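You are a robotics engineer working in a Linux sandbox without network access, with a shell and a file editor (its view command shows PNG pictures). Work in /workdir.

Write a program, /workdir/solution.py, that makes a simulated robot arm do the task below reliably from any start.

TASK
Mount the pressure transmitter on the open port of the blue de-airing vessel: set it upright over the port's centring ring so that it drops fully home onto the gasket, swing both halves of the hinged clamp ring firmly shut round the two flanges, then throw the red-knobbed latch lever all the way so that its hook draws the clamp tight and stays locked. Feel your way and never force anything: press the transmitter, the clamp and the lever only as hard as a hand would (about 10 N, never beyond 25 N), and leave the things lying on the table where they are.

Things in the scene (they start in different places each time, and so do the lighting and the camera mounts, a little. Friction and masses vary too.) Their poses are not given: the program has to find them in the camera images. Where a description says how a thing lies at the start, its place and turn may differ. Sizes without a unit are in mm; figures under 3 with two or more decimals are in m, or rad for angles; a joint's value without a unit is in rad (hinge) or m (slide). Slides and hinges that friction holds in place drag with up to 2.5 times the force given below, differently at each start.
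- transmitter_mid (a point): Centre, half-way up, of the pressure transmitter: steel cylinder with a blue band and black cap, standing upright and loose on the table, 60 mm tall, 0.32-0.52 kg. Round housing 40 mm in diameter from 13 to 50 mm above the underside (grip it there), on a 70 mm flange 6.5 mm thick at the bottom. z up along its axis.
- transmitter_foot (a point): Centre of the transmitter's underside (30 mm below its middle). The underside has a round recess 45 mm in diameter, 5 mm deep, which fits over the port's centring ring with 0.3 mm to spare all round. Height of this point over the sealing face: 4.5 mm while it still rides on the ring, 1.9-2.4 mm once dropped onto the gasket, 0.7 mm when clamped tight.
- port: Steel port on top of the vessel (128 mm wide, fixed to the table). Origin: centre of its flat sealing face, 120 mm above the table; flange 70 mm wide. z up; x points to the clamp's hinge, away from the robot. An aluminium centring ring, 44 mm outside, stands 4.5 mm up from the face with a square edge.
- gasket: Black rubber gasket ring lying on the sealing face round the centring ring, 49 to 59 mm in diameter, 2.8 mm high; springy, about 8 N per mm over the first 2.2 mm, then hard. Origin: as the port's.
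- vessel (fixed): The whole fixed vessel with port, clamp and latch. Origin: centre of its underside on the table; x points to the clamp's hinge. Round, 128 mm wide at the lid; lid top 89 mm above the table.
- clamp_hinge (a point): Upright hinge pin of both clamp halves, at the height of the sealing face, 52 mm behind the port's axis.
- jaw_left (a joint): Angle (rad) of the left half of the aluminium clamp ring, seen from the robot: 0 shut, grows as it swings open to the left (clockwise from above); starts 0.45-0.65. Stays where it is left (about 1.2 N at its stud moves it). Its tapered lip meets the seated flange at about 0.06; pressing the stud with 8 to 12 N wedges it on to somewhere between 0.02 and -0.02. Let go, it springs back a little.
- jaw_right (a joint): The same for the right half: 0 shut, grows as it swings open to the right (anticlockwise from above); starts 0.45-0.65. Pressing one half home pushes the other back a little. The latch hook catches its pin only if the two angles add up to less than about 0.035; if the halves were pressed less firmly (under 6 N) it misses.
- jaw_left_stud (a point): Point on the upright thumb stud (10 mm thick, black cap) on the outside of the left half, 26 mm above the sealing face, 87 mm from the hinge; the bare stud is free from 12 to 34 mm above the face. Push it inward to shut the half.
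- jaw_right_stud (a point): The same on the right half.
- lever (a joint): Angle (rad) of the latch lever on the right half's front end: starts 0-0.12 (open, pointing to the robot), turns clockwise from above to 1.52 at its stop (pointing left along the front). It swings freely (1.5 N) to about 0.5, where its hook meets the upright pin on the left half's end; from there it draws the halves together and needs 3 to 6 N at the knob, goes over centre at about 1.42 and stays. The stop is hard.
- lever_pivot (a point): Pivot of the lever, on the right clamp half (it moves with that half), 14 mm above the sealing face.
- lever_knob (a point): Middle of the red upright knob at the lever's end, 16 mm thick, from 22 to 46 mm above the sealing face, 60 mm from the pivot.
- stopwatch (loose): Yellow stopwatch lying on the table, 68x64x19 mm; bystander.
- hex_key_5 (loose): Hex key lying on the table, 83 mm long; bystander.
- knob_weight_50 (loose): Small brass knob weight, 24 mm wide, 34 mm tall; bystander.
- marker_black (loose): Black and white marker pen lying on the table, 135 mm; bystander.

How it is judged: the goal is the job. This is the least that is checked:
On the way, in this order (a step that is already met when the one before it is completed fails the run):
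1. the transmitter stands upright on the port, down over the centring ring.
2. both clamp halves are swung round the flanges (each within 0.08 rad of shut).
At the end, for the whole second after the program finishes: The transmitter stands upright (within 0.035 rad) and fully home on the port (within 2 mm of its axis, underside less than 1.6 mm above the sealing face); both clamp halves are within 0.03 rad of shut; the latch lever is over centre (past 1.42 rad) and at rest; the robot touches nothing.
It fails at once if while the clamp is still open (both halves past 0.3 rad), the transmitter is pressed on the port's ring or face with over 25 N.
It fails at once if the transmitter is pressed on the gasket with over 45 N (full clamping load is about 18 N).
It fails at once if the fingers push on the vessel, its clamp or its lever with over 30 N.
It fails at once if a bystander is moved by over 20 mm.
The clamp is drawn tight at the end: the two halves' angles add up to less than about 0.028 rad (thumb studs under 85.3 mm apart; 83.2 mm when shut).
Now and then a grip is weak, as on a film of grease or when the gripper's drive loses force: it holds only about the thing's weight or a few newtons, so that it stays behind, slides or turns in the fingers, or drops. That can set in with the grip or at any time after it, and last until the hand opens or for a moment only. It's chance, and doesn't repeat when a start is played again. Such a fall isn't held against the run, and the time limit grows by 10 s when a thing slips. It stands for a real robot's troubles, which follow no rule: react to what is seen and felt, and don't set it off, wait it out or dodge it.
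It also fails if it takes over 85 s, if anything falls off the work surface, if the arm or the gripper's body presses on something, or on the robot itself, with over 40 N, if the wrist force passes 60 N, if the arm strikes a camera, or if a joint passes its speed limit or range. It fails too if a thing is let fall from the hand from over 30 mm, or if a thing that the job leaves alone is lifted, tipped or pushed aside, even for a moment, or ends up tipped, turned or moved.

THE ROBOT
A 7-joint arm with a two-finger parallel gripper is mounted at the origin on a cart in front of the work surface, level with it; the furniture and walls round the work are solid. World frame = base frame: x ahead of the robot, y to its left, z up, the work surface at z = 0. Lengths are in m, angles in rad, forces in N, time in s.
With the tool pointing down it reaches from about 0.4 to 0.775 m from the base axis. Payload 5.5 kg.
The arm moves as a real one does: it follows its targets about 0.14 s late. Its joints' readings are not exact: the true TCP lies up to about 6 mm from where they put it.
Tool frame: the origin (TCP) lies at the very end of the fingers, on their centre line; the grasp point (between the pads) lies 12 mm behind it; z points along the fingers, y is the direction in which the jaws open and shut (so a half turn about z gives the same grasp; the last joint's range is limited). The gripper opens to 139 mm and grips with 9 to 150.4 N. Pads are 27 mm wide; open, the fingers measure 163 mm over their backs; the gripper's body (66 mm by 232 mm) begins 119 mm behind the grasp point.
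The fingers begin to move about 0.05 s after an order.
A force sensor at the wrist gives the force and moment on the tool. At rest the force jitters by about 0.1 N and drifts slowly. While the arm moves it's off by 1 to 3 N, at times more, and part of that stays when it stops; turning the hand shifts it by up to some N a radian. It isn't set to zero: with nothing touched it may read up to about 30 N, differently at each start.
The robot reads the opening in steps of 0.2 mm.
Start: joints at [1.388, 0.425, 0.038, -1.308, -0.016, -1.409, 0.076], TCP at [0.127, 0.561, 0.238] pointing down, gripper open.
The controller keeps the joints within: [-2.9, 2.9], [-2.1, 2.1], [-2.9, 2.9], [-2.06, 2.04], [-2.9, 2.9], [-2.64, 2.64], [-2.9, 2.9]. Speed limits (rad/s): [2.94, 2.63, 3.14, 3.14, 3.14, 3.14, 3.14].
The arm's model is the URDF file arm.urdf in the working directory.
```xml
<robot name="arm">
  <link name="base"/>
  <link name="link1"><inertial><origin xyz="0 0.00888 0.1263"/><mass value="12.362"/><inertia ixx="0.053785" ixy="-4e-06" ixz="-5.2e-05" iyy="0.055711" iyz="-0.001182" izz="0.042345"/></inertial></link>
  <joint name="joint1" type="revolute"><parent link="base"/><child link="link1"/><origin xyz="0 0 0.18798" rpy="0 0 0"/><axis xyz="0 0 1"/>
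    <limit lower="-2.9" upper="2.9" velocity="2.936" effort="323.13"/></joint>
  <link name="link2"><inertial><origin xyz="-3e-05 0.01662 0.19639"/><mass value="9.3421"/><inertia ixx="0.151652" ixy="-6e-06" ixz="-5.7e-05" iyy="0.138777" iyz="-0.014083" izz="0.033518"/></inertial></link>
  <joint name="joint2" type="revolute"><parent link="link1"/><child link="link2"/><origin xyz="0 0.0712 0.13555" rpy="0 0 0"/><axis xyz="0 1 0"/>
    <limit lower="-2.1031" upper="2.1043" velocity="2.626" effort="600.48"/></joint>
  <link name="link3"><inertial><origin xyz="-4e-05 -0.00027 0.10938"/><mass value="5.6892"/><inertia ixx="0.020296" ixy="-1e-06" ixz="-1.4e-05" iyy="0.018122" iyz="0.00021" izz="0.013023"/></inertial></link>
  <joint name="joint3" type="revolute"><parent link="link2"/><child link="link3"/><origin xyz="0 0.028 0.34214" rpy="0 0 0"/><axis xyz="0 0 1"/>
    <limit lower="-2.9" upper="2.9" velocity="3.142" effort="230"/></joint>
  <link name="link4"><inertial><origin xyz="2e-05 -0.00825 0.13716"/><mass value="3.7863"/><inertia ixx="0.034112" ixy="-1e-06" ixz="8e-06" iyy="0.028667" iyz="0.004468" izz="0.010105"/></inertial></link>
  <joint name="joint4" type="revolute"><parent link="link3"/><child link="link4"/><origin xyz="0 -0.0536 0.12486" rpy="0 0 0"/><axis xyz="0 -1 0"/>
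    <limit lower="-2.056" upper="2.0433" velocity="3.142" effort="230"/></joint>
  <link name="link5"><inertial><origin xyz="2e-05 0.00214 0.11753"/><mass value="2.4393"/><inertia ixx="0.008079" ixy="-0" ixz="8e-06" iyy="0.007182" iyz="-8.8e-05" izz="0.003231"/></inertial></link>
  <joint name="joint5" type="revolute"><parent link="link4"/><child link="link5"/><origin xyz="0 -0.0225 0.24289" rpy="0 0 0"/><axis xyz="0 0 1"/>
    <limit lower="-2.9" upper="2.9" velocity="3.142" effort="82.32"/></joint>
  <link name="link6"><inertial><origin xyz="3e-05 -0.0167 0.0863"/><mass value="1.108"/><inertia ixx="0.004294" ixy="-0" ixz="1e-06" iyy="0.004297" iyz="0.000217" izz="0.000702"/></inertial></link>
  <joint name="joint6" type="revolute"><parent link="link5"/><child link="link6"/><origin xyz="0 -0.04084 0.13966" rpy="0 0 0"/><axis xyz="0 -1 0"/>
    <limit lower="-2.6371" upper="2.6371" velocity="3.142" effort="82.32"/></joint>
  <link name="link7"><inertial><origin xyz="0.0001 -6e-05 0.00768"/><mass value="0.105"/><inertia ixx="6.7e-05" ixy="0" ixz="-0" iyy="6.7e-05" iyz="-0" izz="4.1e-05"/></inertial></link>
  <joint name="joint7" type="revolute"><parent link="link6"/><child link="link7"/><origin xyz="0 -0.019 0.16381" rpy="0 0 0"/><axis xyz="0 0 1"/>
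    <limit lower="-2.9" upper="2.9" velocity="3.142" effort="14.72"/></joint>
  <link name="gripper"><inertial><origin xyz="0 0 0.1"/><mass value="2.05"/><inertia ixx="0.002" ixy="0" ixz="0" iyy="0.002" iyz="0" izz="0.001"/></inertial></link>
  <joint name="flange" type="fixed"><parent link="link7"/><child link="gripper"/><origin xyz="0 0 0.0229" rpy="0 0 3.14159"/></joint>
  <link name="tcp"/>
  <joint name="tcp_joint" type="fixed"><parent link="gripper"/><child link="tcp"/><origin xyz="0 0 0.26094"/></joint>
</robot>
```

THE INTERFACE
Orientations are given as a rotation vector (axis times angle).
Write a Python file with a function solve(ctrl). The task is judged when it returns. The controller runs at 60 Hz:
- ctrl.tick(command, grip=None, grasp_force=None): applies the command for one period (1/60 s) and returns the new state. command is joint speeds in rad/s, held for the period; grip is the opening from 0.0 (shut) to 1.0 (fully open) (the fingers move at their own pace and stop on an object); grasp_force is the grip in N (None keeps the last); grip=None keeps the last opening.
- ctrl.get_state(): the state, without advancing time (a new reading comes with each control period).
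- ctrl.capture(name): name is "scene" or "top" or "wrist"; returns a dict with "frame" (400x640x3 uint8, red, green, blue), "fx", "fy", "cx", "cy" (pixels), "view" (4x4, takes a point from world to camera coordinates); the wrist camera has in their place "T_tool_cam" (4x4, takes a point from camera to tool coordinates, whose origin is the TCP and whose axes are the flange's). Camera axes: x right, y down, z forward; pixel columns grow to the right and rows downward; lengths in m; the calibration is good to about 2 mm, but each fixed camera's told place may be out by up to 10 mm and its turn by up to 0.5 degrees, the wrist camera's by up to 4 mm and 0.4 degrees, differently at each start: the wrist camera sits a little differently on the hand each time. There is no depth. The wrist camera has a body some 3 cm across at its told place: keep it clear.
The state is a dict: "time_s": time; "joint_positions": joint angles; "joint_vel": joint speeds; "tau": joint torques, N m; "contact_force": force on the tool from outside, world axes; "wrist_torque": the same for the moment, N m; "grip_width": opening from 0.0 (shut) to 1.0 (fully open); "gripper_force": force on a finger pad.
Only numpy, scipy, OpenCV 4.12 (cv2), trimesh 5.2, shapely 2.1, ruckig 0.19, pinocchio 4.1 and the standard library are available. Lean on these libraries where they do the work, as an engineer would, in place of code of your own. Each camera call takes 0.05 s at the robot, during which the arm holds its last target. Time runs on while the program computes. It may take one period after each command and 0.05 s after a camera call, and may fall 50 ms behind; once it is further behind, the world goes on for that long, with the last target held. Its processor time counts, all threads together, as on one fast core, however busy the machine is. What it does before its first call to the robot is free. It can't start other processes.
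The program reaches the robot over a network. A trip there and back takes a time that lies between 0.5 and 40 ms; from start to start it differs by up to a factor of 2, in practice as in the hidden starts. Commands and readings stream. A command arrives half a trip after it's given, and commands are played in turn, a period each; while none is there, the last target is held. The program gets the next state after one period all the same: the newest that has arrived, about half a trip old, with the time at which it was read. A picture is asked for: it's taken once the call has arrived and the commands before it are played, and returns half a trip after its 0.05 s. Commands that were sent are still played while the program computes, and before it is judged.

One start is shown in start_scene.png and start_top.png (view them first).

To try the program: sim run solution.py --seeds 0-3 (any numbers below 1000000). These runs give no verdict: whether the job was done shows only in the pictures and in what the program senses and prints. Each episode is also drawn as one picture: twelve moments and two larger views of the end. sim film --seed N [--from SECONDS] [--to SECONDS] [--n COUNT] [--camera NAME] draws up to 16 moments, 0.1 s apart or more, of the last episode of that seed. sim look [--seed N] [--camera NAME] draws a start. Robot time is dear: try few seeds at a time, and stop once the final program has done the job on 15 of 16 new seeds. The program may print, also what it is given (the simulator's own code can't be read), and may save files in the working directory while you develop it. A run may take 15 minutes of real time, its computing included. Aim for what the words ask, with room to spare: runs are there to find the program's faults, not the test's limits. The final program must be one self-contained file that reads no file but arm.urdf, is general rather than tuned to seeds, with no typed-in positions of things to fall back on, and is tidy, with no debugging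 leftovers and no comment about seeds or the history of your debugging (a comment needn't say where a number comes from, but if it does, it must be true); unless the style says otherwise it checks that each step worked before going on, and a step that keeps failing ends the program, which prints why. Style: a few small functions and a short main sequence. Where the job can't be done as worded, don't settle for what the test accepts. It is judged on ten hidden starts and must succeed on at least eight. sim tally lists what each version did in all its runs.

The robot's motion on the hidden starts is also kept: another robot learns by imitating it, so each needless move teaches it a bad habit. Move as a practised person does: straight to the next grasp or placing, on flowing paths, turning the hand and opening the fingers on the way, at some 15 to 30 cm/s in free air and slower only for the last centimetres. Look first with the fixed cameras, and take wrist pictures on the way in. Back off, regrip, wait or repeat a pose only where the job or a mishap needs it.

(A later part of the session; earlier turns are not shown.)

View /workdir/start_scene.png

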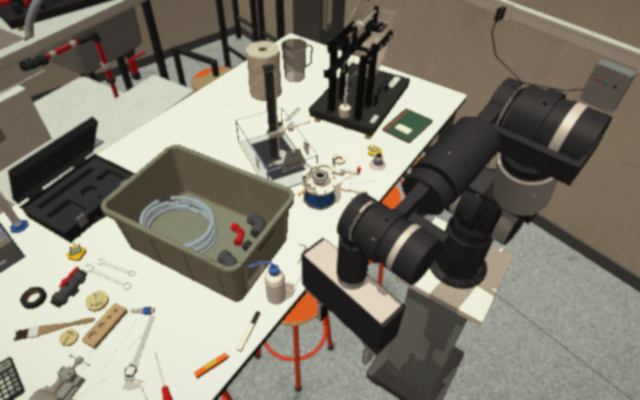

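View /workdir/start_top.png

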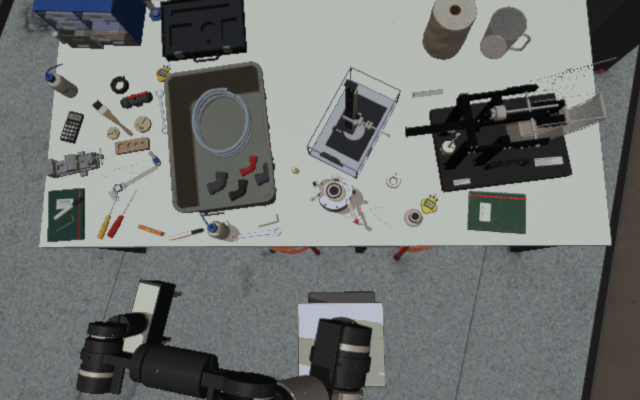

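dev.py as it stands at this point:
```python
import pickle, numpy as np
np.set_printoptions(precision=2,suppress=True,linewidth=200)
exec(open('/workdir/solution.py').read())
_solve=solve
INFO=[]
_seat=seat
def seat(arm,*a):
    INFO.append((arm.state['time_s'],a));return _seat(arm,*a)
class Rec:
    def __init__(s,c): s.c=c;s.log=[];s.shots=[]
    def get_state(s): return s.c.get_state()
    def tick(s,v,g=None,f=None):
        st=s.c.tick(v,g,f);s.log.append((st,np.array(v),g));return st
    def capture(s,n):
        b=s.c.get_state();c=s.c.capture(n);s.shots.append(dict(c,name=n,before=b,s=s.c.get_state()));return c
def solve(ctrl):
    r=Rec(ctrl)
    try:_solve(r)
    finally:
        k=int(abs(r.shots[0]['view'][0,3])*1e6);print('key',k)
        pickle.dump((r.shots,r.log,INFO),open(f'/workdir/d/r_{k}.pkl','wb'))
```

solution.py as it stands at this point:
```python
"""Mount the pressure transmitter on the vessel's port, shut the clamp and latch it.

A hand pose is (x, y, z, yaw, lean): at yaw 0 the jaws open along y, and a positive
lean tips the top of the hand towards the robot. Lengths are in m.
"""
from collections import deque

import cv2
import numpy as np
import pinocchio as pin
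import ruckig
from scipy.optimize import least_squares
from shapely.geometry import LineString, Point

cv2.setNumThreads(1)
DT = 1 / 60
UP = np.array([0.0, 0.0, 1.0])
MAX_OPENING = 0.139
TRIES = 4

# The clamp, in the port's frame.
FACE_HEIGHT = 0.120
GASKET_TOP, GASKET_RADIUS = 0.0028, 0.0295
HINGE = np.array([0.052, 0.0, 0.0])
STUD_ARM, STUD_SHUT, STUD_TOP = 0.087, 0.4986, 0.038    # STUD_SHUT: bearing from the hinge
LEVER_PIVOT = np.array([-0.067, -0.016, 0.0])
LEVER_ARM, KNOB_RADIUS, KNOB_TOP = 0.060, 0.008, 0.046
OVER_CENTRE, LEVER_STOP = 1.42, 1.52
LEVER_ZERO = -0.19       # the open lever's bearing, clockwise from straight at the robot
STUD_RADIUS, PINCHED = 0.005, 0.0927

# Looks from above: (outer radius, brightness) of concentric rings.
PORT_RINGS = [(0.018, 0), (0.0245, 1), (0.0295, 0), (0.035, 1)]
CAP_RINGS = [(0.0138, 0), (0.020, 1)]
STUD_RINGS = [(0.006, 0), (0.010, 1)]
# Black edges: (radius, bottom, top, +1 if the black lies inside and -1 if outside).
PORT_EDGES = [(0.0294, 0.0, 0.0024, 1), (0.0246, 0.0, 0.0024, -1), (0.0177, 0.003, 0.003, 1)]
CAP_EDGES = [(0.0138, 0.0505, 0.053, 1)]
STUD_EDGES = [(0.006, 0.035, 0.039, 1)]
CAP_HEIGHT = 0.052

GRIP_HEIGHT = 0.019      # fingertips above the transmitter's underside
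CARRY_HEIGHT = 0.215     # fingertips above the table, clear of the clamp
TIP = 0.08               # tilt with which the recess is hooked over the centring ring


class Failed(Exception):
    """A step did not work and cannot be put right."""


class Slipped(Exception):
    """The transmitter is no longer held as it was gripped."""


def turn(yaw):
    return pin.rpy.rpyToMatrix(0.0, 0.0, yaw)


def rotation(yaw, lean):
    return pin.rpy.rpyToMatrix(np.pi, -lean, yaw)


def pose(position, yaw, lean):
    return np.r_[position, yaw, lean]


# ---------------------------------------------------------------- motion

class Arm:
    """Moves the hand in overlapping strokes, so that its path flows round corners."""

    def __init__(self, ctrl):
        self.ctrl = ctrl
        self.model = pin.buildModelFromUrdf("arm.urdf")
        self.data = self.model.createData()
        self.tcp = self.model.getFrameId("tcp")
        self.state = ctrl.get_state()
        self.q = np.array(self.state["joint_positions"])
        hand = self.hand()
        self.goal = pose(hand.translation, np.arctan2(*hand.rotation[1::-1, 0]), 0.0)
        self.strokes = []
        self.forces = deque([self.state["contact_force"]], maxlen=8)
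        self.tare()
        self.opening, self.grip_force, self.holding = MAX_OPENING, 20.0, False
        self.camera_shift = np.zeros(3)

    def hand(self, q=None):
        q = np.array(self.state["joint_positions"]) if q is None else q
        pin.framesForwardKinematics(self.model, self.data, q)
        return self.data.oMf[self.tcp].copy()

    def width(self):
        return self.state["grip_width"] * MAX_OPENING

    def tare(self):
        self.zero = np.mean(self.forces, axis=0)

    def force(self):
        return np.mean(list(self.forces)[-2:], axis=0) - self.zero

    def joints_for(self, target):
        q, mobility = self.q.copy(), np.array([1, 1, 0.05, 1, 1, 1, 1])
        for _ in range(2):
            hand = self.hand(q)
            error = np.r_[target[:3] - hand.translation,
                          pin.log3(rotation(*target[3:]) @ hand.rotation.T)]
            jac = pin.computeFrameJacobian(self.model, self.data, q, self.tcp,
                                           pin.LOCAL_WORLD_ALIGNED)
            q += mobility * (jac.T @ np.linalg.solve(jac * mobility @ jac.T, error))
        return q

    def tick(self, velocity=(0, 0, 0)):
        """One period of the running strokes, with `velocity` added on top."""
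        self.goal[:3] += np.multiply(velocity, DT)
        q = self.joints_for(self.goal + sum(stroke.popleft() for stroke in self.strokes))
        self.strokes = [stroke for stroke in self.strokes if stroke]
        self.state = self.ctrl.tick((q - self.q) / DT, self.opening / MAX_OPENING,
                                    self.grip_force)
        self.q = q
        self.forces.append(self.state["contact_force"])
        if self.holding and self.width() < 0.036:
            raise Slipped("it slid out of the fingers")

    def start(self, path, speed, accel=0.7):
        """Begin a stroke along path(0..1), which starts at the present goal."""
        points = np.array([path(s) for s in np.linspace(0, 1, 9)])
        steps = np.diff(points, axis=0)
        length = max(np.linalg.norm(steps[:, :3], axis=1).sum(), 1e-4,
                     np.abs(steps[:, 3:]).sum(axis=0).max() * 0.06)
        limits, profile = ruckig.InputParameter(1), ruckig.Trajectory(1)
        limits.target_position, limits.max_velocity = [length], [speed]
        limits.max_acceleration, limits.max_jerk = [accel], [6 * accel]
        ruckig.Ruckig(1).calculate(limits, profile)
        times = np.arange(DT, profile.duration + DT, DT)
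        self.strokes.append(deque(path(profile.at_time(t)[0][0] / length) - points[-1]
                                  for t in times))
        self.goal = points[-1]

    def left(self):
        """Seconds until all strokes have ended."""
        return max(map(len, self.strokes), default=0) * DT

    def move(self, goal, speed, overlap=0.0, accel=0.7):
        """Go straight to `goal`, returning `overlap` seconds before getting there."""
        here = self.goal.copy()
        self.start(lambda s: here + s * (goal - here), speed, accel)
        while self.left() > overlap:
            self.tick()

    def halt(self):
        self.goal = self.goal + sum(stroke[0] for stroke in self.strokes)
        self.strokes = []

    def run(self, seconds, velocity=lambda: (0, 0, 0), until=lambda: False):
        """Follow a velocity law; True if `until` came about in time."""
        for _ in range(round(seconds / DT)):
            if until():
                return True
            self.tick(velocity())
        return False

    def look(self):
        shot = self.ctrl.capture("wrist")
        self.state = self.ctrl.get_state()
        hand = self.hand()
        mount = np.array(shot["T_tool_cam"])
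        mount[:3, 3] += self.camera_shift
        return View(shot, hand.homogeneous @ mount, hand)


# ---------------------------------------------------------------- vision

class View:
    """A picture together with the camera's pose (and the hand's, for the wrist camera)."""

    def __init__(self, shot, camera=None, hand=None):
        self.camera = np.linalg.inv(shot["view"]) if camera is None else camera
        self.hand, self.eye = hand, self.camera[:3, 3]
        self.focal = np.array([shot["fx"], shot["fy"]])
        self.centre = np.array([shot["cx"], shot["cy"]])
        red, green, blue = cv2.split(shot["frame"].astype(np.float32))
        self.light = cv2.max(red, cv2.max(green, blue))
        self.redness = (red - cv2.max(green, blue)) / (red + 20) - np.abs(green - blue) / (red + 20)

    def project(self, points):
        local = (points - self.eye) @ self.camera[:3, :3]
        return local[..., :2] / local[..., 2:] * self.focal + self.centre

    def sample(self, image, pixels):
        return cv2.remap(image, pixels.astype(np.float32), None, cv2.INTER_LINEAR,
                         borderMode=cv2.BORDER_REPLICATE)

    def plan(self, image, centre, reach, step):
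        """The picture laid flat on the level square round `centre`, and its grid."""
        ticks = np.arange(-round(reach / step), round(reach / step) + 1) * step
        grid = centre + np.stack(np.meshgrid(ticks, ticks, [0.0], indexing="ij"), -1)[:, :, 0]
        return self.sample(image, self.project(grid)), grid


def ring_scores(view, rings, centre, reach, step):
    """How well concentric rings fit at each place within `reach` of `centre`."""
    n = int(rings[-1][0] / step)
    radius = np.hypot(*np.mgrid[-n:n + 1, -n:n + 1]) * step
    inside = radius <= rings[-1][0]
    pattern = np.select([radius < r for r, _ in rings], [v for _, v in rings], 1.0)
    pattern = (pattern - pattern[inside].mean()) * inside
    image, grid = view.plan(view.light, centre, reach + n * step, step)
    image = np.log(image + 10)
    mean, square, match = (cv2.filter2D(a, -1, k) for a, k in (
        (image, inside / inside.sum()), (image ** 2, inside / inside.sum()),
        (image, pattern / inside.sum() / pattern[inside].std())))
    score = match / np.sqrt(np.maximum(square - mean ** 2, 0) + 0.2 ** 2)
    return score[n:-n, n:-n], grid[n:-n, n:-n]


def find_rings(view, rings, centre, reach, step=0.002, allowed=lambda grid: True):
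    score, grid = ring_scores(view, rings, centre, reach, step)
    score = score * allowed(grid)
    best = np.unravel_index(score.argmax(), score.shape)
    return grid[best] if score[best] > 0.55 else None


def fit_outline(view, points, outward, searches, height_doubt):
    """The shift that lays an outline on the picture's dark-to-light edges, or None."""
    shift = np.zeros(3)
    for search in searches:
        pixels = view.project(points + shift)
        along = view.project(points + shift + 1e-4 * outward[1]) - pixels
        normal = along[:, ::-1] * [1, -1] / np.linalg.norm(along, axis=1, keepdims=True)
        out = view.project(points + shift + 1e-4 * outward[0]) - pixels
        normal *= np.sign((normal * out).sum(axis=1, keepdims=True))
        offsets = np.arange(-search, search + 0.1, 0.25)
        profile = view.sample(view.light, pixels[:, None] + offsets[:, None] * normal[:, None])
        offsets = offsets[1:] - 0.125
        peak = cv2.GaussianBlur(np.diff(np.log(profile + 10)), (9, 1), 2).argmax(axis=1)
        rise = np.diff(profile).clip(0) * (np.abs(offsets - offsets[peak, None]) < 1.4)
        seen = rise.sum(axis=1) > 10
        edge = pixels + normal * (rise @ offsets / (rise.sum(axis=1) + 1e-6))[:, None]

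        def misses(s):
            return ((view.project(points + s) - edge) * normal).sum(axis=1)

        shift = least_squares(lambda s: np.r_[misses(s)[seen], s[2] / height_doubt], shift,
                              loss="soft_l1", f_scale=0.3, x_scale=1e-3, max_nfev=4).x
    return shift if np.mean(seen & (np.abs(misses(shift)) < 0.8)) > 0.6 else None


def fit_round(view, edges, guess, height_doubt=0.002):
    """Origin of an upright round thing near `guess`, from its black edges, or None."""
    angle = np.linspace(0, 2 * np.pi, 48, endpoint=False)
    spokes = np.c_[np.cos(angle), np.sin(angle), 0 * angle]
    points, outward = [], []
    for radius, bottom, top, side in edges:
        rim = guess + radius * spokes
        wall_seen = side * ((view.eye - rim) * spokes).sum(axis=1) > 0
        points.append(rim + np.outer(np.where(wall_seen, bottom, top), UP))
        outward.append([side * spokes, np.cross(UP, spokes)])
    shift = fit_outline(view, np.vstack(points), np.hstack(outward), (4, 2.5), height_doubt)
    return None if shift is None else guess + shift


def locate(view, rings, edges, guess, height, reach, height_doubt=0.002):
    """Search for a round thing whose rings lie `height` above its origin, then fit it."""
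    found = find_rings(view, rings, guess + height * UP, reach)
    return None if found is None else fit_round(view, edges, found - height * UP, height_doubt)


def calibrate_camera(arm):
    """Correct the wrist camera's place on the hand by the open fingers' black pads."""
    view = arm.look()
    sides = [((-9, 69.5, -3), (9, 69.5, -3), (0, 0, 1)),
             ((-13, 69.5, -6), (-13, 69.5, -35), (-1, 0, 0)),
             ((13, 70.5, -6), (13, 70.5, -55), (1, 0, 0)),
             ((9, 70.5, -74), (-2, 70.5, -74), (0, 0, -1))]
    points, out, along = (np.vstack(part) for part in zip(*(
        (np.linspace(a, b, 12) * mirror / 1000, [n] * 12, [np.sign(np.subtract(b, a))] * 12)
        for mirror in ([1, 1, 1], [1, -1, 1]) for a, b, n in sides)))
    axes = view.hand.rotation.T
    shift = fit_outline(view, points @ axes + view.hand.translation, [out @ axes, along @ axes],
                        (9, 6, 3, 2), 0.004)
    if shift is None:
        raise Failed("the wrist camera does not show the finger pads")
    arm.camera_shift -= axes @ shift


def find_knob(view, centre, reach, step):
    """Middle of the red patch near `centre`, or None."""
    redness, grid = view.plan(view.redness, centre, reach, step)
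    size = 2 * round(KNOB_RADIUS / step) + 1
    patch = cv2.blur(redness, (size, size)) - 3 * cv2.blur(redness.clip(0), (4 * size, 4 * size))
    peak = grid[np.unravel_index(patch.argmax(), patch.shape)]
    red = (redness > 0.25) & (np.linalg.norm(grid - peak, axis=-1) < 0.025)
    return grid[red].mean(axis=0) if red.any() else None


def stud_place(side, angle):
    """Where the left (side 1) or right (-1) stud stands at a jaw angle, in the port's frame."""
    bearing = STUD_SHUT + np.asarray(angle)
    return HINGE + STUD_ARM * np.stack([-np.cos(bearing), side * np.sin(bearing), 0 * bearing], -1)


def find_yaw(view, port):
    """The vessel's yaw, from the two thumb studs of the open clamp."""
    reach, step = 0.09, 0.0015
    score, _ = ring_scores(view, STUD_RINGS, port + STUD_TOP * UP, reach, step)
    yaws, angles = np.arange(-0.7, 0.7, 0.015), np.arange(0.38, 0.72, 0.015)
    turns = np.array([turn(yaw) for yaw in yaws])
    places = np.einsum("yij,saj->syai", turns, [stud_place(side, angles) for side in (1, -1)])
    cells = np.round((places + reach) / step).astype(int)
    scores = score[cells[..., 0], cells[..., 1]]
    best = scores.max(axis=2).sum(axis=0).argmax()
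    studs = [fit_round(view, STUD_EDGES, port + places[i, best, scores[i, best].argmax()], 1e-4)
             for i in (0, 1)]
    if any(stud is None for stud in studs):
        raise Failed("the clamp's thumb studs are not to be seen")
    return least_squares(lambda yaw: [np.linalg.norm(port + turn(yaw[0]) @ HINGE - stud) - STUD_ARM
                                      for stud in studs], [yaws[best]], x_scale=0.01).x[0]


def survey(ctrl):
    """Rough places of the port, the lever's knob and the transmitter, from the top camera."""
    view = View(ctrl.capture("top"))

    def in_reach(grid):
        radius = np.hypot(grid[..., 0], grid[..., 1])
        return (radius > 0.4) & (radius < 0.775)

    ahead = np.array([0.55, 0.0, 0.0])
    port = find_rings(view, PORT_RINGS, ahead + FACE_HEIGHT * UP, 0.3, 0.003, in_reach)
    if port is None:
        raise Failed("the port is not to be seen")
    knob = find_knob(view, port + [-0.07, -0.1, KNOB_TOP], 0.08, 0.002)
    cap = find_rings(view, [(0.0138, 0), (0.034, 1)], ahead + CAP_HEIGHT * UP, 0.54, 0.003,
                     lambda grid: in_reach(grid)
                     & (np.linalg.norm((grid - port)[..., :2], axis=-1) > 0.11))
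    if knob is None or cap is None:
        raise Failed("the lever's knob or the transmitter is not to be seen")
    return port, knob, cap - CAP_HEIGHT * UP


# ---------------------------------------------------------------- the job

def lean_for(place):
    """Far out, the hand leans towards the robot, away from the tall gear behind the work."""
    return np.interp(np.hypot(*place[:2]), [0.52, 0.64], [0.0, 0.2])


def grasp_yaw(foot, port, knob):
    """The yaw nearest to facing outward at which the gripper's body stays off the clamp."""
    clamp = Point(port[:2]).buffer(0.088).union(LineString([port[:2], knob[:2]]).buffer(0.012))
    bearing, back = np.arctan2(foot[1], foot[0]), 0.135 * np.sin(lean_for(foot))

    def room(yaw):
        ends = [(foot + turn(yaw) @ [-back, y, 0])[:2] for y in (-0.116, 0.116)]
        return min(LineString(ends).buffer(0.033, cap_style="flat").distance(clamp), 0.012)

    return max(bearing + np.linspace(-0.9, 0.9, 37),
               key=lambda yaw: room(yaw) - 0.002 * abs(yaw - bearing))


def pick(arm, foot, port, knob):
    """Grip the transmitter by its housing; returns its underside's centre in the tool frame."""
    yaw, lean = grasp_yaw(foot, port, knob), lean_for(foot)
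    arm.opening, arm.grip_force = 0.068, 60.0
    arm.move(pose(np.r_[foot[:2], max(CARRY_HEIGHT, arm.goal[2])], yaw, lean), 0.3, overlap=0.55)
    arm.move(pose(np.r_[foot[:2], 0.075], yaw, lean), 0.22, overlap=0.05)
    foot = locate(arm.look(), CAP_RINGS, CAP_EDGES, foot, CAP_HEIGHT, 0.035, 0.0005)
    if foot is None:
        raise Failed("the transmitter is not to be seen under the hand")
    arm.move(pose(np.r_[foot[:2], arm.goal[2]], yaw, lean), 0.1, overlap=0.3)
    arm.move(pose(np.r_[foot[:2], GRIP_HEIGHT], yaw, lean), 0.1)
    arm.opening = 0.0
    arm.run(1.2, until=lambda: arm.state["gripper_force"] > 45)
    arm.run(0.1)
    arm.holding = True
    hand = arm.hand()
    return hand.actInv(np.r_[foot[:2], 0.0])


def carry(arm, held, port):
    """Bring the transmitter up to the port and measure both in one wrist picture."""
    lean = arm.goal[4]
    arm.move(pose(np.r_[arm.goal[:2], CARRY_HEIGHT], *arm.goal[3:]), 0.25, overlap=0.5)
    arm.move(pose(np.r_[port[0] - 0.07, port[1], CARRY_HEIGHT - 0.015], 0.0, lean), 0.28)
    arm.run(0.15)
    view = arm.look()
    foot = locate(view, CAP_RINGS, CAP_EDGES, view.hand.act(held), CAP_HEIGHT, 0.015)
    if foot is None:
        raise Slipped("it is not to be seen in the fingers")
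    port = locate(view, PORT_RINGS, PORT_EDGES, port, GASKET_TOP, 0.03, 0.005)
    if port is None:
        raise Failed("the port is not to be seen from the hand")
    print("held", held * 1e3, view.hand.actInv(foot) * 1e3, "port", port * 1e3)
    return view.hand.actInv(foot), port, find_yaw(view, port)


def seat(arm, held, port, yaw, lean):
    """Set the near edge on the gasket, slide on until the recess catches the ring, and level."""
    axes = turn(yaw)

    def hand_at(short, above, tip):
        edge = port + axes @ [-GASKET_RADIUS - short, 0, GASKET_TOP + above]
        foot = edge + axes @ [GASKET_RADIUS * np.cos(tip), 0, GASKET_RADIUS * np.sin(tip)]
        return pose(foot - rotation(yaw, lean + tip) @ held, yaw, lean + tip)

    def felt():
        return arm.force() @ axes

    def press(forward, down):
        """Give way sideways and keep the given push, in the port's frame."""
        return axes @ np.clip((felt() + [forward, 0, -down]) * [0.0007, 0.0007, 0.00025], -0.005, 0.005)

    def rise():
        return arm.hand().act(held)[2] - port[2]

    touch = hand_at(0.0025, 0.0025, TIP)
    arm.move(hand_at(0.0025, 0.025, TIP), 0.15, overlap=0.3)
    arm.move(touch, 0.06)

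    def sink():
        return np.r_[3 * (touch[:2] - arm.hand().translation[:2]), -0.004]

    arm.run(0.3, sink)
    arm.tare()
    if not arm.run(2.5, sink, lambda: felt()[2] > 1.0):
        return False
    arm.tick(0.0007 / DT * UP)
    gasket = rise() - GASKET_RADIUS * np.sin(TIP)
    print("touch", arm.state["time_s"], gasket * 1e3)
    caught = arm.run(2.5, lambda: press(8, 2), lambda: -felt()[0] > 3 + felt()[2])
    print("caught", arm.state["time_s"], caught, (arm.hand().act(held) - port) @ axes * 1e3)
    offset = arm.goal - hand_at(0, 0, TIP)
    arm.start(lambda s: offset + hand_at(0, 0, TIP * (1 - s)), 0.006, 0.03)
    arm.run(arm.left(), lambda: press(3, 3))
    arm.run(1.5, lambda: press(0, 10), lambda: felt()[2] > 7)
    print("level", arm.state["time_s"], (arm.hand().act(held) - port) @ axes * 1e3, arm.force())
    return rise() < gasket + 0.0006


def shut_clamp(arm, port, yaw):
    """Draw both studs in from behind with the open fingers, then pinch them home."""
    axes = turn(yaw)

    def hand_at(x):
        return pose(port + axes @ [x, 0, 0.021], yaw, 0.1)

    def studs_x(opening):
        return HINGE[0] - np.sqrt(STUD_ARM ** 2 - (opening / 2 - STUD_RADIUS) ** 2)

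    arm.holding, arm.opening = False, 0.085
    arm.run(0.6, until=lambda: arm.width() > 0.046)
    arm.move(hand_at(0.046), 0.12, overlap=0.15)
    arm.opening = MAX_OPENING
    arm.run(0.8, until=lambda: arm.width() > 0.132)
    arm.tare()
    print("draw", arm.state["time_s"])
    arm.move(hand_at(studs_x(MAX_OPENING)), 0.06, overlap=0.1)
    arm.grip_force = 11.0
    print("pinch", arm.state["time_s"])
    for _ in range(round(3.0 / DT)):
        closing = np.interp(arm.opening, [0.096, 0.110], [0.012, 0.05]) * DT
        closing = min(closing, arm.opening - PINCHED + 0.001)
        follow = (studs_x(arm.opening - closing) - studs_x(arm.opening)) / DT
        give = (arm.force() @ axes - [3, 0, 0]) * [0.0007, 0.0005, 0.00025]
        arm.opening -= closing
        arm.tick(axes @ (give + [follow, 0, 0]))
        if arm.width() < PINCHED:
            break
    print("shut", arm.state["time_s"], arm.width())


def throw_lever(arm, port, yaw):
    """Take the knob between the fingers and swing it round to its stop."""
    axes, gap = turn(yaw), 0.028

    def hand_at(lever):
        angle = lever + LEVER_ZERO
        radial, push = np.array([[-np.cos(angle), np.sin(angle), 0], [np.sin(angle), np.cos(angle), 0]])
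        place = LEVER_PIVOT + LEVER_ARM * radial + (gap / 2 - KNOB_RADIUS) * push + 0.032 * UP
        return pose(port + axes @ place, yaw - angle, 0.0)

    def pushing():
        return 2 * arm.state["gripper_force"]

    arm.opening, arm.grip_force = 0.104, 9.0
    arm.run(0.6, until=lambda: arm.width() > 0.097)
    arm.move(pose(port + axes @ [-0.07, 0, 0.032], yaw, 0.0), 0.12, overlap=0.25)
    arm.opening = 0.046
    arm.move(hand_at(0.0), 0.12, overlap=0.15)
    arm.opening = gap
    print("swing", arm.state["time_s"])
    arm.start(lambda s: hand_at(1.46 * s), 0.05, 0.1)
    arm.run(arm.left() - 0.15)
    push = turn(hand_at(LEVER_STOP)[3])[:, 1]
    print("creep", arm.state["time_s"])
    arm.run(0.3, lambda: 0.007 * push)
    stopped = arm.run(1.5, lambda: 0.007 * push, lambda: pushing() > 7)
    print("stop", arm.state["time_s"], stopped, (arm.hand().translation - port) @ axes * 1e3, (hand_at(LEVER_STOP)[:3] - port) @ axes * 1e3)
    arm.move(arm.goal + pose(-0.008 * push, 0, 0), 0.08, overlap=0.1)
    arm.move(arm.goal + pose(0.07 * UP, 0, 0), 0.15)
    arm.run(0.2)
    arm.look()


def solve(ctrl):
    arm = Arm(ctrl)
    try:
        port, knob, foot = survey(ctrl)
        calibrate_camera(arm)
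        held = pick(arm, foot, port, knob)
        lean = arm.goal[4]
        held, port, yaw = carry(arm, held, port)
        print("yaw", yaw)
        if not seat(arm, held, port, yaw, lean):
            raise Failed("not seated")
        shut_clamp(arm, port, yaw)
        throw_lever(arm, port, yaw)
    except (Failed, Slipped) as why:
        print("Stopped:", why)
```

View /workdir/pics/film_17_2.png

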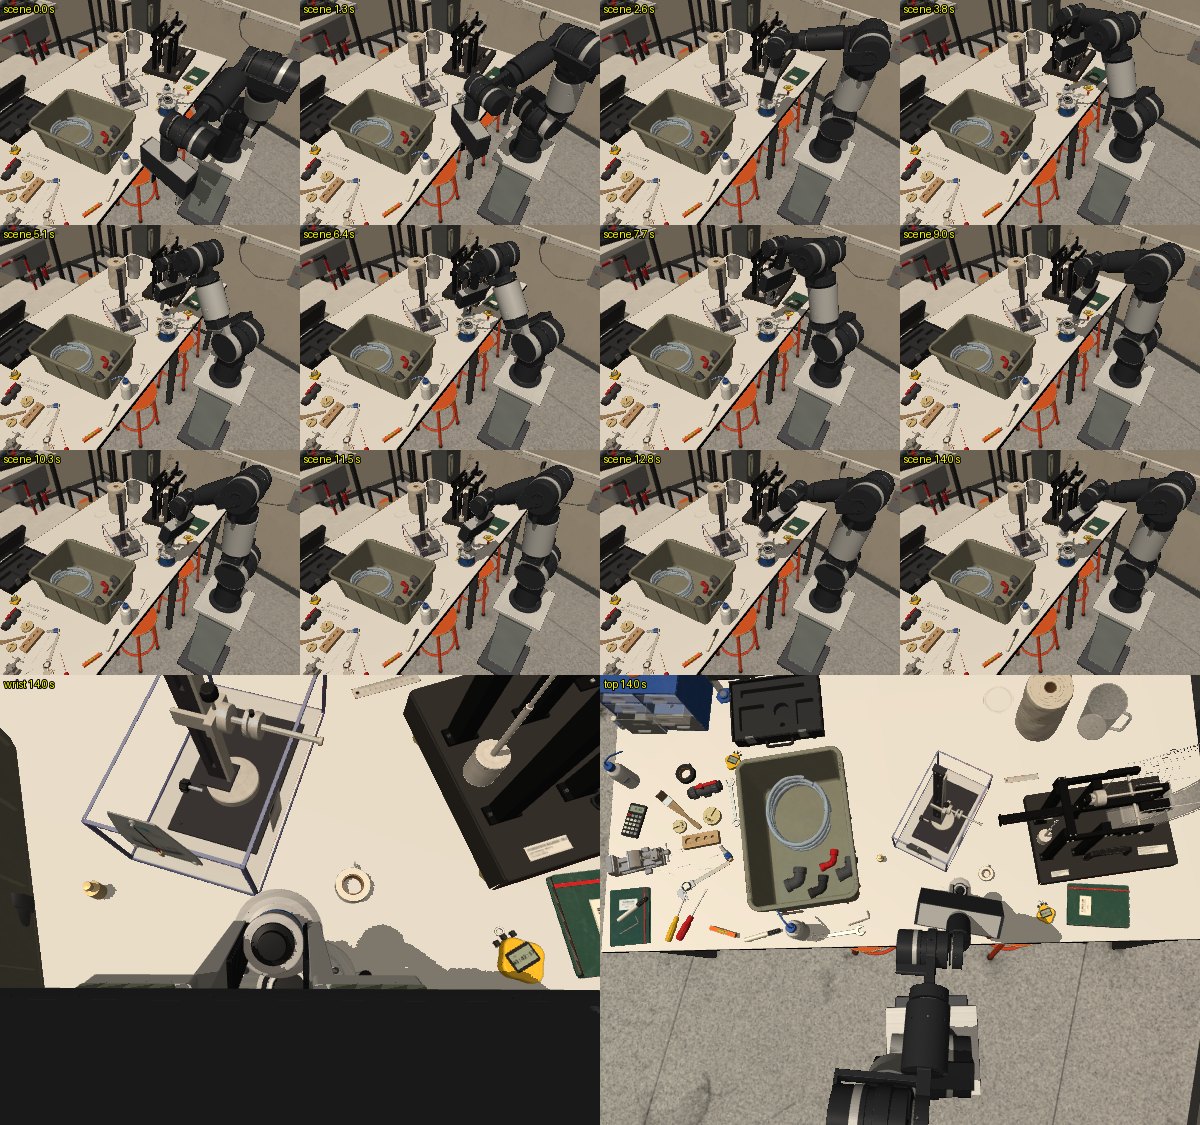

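```bash
cd /workdir; python - <<'E'
s=open('solution.py').read()
a=s.index('# ---------------------------------------------------------------- the job')
s=s[:a]+'''def find_again(arm, port):
    """Where the transmitter stands after it has slipped: on the port or on the table."""
    arm.halt()
    arm.holding, arm.opening = False, 0.09
    arm.run(0.6)
    view = arm.look()
    below = np.r_[view.hand.translation[:2], 0.0]
    if np.linalg.norm((below - port)[:2]) < 0.06 and \\
            locate(view, PORT_RINGS, PORT_EDGES, port, GASKET_TOP, 0.02) is None:
        foot = locate(view, CAP_RINGS, CAP_EDGES, port + GASKET_TOP * UP, CAP_HEIGHT, 0.03)
    else:
        foot = locate(view, CAP_RINGS, CAP_EDGES, below, CAP_HEIGHT, 0.15, 0.0005)
    if foot is None:
        raise Failed("the transmitter has fallen and is not to be seen standing")
    return foot


# ---------------------------------------------------------------- the job

def lean_for(place):
    """Lean in when far out, off the tall gear behind the work; lean out near the elbow's limit."""
    return np.interp(np.hypot(*place[:2]), [0.34, 0.42, 0.52, 0.64], [-0.12, 0.0, 0.0, 0.2])


def high_over(place):
    """The point at carrying height from which to come down on `place`, nearer in when far out."""
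    radius = np.hypot(*place[:2])
    return np.r_[place[:2] * (1 - np.interp(radius, [0.56, 0.68], [0, 0.04]) / radius), CARRY_HEIGHT]


def grasp_angles(foot, port, knob):
    """Yaw and lean for the grasp: facing outward as far as the gripper's body clears the clamp."""
    lean = min(lean_for(foot), np.interp(np.hypot(*port[:2]), [0.45, 0.52], [0.06, 0.2]))
    clamp = Point(port[:2]).buffer(0.088).union(LineString([port[:2], knob[:2]]).buffer(0.012))
    bearing = np.arctan2(foot[1], foot[0])

    def room(yaw):
        ends = [(foot + turn(yaw) @ [-0.135 * lean, y, 0])[:2] for y in (-0.116, 0.116)]
        return min(LineString(ends).buffer(0.033, cap_style="flat").distance(clamp), 0.012)

    return max(bearing + np.linspace(-0.9, 0.9, 37),
               key=lambda yaw: room(yaw) - 0.002 * abs(yaw - bearing)), lean


def approach(arm, foot, port, knob):
    """Bring the open hand over the transmitter on the table, and see exactly where it is."""
    angles = grasp_angles(foot, port, knob)
    arm.opening = 0.068
    if np.linalg.norm((arm.goal[:3] - foot)[:2]) > 0.04:
        arm.move(pose(high_over(foot), *angles), 0.3, overlap=0.55)
    arm.move(pose(foot + 0.075 * UP, *angles), 0.22, overlap=0.05)
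    foot = locate(arm.look(), CAP_RINGS, CAP_EDGES, foot, CAP_HEIGHT, 0.035, 0.0005)
    if foot is None:
        raise Failed("the transmitter is not to be seen under the hand")
    return foot


def grip(arm, foot):
    """Grip the transmitter by its housing; returns its underside's centre in the tool frame."""
    arm.move(np.r_[foot[:2], arm.goal[2:]], 0.1, overlap=0.35)
    arm.move(pose(foot + GRIP_HEIGHT * UP, *arm.goal[3:]), 0.1)
    arm.opening, arm.grip_force = 0.0, 60.0
    if not arm.run(1.0, until=lambda: arm.state["gripper_force"] > 45):
        raise Slipped("the grip has no force")
    arm.holding = True
    arm.run(0.05)
    return arm.hand().actInv(foot)


def carry(arm, held, port):
    """Bring the transmitter up to the port and measure both in one wrist picture."""
    if arm.goal[2] < FACE_HEIGHT:
        arm.move(pose(high_over(arm.goal), *arm.goal[3:]), 0.25, overlap=0.5)
    else:
        arm.move(np.r_[arm.goal[:2], CARRY_HEIGHT - 0.015, arm.goal[3:]], 0.15, overlap=0.3)
    arm.move(np.r_[port[0] - 0.07, port[1], CARRY_HEIGHT - 0.015, 0.0, arm.goal[4]], 0.28)
    arm.run(0.15)
    view = arm.look()
    foot = locate(view, CAP_RINGS, CAP_EDGES, view.hand.act(held), CAP_HEIGHT, 0.015, 0.01)
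    if foot is None:
        raise Slipped("it is not to be seen in the fingers")
    port = locate(view, PORT_RINGS, PORT_EDGES, port, GASKET_TOP, 0.03, 0.005)
    if port is None:
        raise Failed("the port is not to be seen from the hand")
    print("held", held * 1e3, view.hand.actInv(foot) * 1e3, "port", port * 1e3)
    return view.hand.actInv(foot), port, find_yaw(view, port)


'''+s[s.index('def seat('):]
s=s.replace('''    if not arm.run(2.5, sink, lambda: felt()[2] > 1.0):
        return False
''','''    arm.run(3.0, sink, lambda: felt()[2] > 1.0)
''')
s=s.replace('''    return rise() < gasket + 0.0006
''','''

def release(arm, port):
    """Open the fingers and see where the transmitter stands."""
    arm.holding, arm.opening = False, 0.085
    arm.run(0.6, until=lambda: arm.width() > 0.05)
    foot = locate(arm.look(), CAP_RINGS, CAP_EDGES, port + 0.002 * UP, CAP_HEIGHT, 0.015, 0.001)
    if foot is None:
        raise Failed("the transmitter is not to be seen on the port")
    print("released", (foot - port) * 1e3)
    return foot


def mount(arm, foot, port, knob):
    """Fetch and seat the transmitter; returns the port's exact place and its yaw."""
    for _ in range(TRIES):
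        try:
            if foot[2] < FACE_HEIGHT / 2:
                foot = approach(arm, foot, port, knob)
            held, port, yaw = carry(arm, grip(arm, foot), port)
            seat(arm, held, port, yaw, arm.goal[4])
            foot = release(arm, port)
            if np.linalg.norm((foot - port)[:2]) < 0.0016:
                return port, yaw
            print("The transmitter is not down over the ring: gripping it again.")
        except Slipped as why:
            print(f"The transmitter has slipped ({why}): gripping it again.", arm.state["time_s"])
            foot = find_again(arm, port)
    raise Failed("the transmitter could not be seated on the port")
''')
s=s.replace('''    arm.holding, arm.opening = False, 0.085
    arm.run(0.6, until=lambda: arm.width() > 0.046)
''','')
s=s.replace("arm.grip_force = 11.0","arm.grip_force = 10.0").replace("0.005, 0.0927","0.005, 0.0923")
s=s.replace('''        q = self.joints_for(self.goal + sum(stroke.popleft() for stroke in self.strokes))
''','''        q = self.joints_for(self.goal + sum(stroke.popleft() for stroke in self.strokes))
        if np.any(q < self.model.lowerPositionLimit) or np.any(q > self.model.upperPositionLimit):
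            raise Failed("the place is out of the arm's reach")
''')
s=s.replace("yaw - angle, 0.0)","yaw - angle, min(lean_for(port + axes @ place), 0.0))")
s=s.replace('''    arm.run(0.2)
    arm.look()
''','''    arm.run(0.1)


def inspect(arm, port, yaw):
    """The lever's angle and the distance between the studs, from a wrist picture."""
    view, axes = arm.look(), turn(yaw)
    studs = [locate(view, STUD_RINGS, STUD_EDGES, port + axes @ stud_place(side, 0.0), STUD_TOP,
                    0.012, 1e-4) for side in (1, -1)]
    knob = find_knob(view, port + axes @ (LEVER_PIVOT + [-0.02, 0.03, 0.04]), 0.07, 0.001)
    if knob is None or any(stud is None for stud in studs):
        raise Failed("the clamp is not to be seen for the final check")
    right_half = studs[1] - axes @ stud_place(-1, 0.0)
    lever = (knob - right_half) @ axes - LEVER_PIVOT
    print("studs", [(s - port) @ axes * 1e3 for s in studs])
    return np.arctan2(lever[1], -lever[0]) - LEVER_ZERO, np.linalg.norm(studs[0] - studs[1])
''')
s=s[:s.index('def solve(')]+'''def solve(ctrl):
    arm = Arm(ctrl)
    try:
        port, knob, foot = survey(ctrl)
        calibrate_camera(arm)
        port, yaw = mount(arm, foot, port, knob)
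        shut_clamp(arm, port, yaw)
        throw_lever(arm, port, yaw)
        print(inspect(arm, port, yaw))
    except Failed as why:
        print("Stopped:", why)
'''
open('solution.py','w').write(s)
E
sim run dev.py --seeds 2-6
```

```text
seed 2: ran (24.23 s, 0.07 s of it while the program computed)
  peaks (forces smoothed over 0.04 s; joint_speed as a share of its limit): {'wrist_N': 12.08, 'joint_speed': 0.3}
  printed:
    held [-3.36 -0.08 18.98] [-4.19 -0.44 16.9 ] port [ 482.42 -103.7   121.86]
    touch 10.6917 1.4559721414155753
    caught 11.6417 True [-1.69 -0.11  3.62]
    level 13.625 [-0.18  1.33  1.17] [ 1.43 -0.42  7.09]
    released [0.02 1.24 1.82]
    draw 14.7083
    pinch 15.725
    shut 17.3583 0.09229118961788034
    swing 18.6583
    creep 20.9417
    stop 21.6083 True [-75.66  43.9   32.18] [-75.48  43.7   32.  ]
    studs [array([-24.02,  41.97,   0.  ]), array([-23.17, -40.87,   0.  ])]
    (np.float64(1.4834370596447566), np.float64(0.0828518958049308))
    key 117642
seed 3: ran (3.38 s, 0.07 s of it while the program computed)
  peaks (forces smoothed over 0.04 s; joint_speed as a share of its limit): {'wrist_N': 3.72, 'joint_speed': 0.3}
  printed:
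    Stopped: the place is out of the arm's reach
    key 99931
seed 4: ran (23.93 s, 0.07 s of it while the program computed)
  peaks (forces smoothed over 0.04 s; joint_speed as a share of its limit): {'wrist_N': 9.99, 'joint_speed': 0.3}
  printed:
    held [-2.6  -0.12 19.12] [-2.86 -0.58 17.32] port [578.94 -31.93 121.92]
    touch 10.875 1.7880460385905506
    caught 12.025 True [0.44 0.25 3.95]
    level 13.2083 [0.29 0.6  1.79] [-4.59 -0.14  7.35]
    released [0.23 0.51 2.04]
    draw 14.2917
    pinch 15.3083
    shut 16.825 0.09229118961788034
    swing 18.1083
    creep 20.3917
    stop 21.3083 True [-74.67  44.43  32.18] [-75.48  43.7   32.  ]
    studs [array([-23.13,  42.06,   0.  ]), array([-23.33, -39.92,   0.  ])]
    (np.float64(1.5067682922570866), np.float64(0.0819816421920373))
    key 108248
seed 5: ran (3.33 s, 0.05 s of it while the program computed)
  peaks (forces smoothed over 0.04 s; joint_speed as a share of its limit): {'wrist_N': 3.75, 'joint_speed': 0.3}
  printed:
    Stopped: the place is out of the arm's reach
    key 107186
seed 6: ran (3.11 s, 0.07 s of it while the program computed)
  peaks (forces smoothed over 0.04 s; joint_speed as a share of its limit): {'wrist_N': 3.73, 'joint_speed': 0.25}
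  printed:
    Stopped: the place is out of the arm's reach
    key 71956
seed 2 drawn, picture: /workdir/pics/film_22_2.png
seed 3 drawn, picture: /workdir/pics/film_22_3.png
seed 4 drawn, picture: /workdir/pics/film_22_4.png
seed 5 drawn, picture: /workdir/pics/film_22_5.png
seed 6 drawn, picture: /workdir/pics/film_22_6.png
5 run
```

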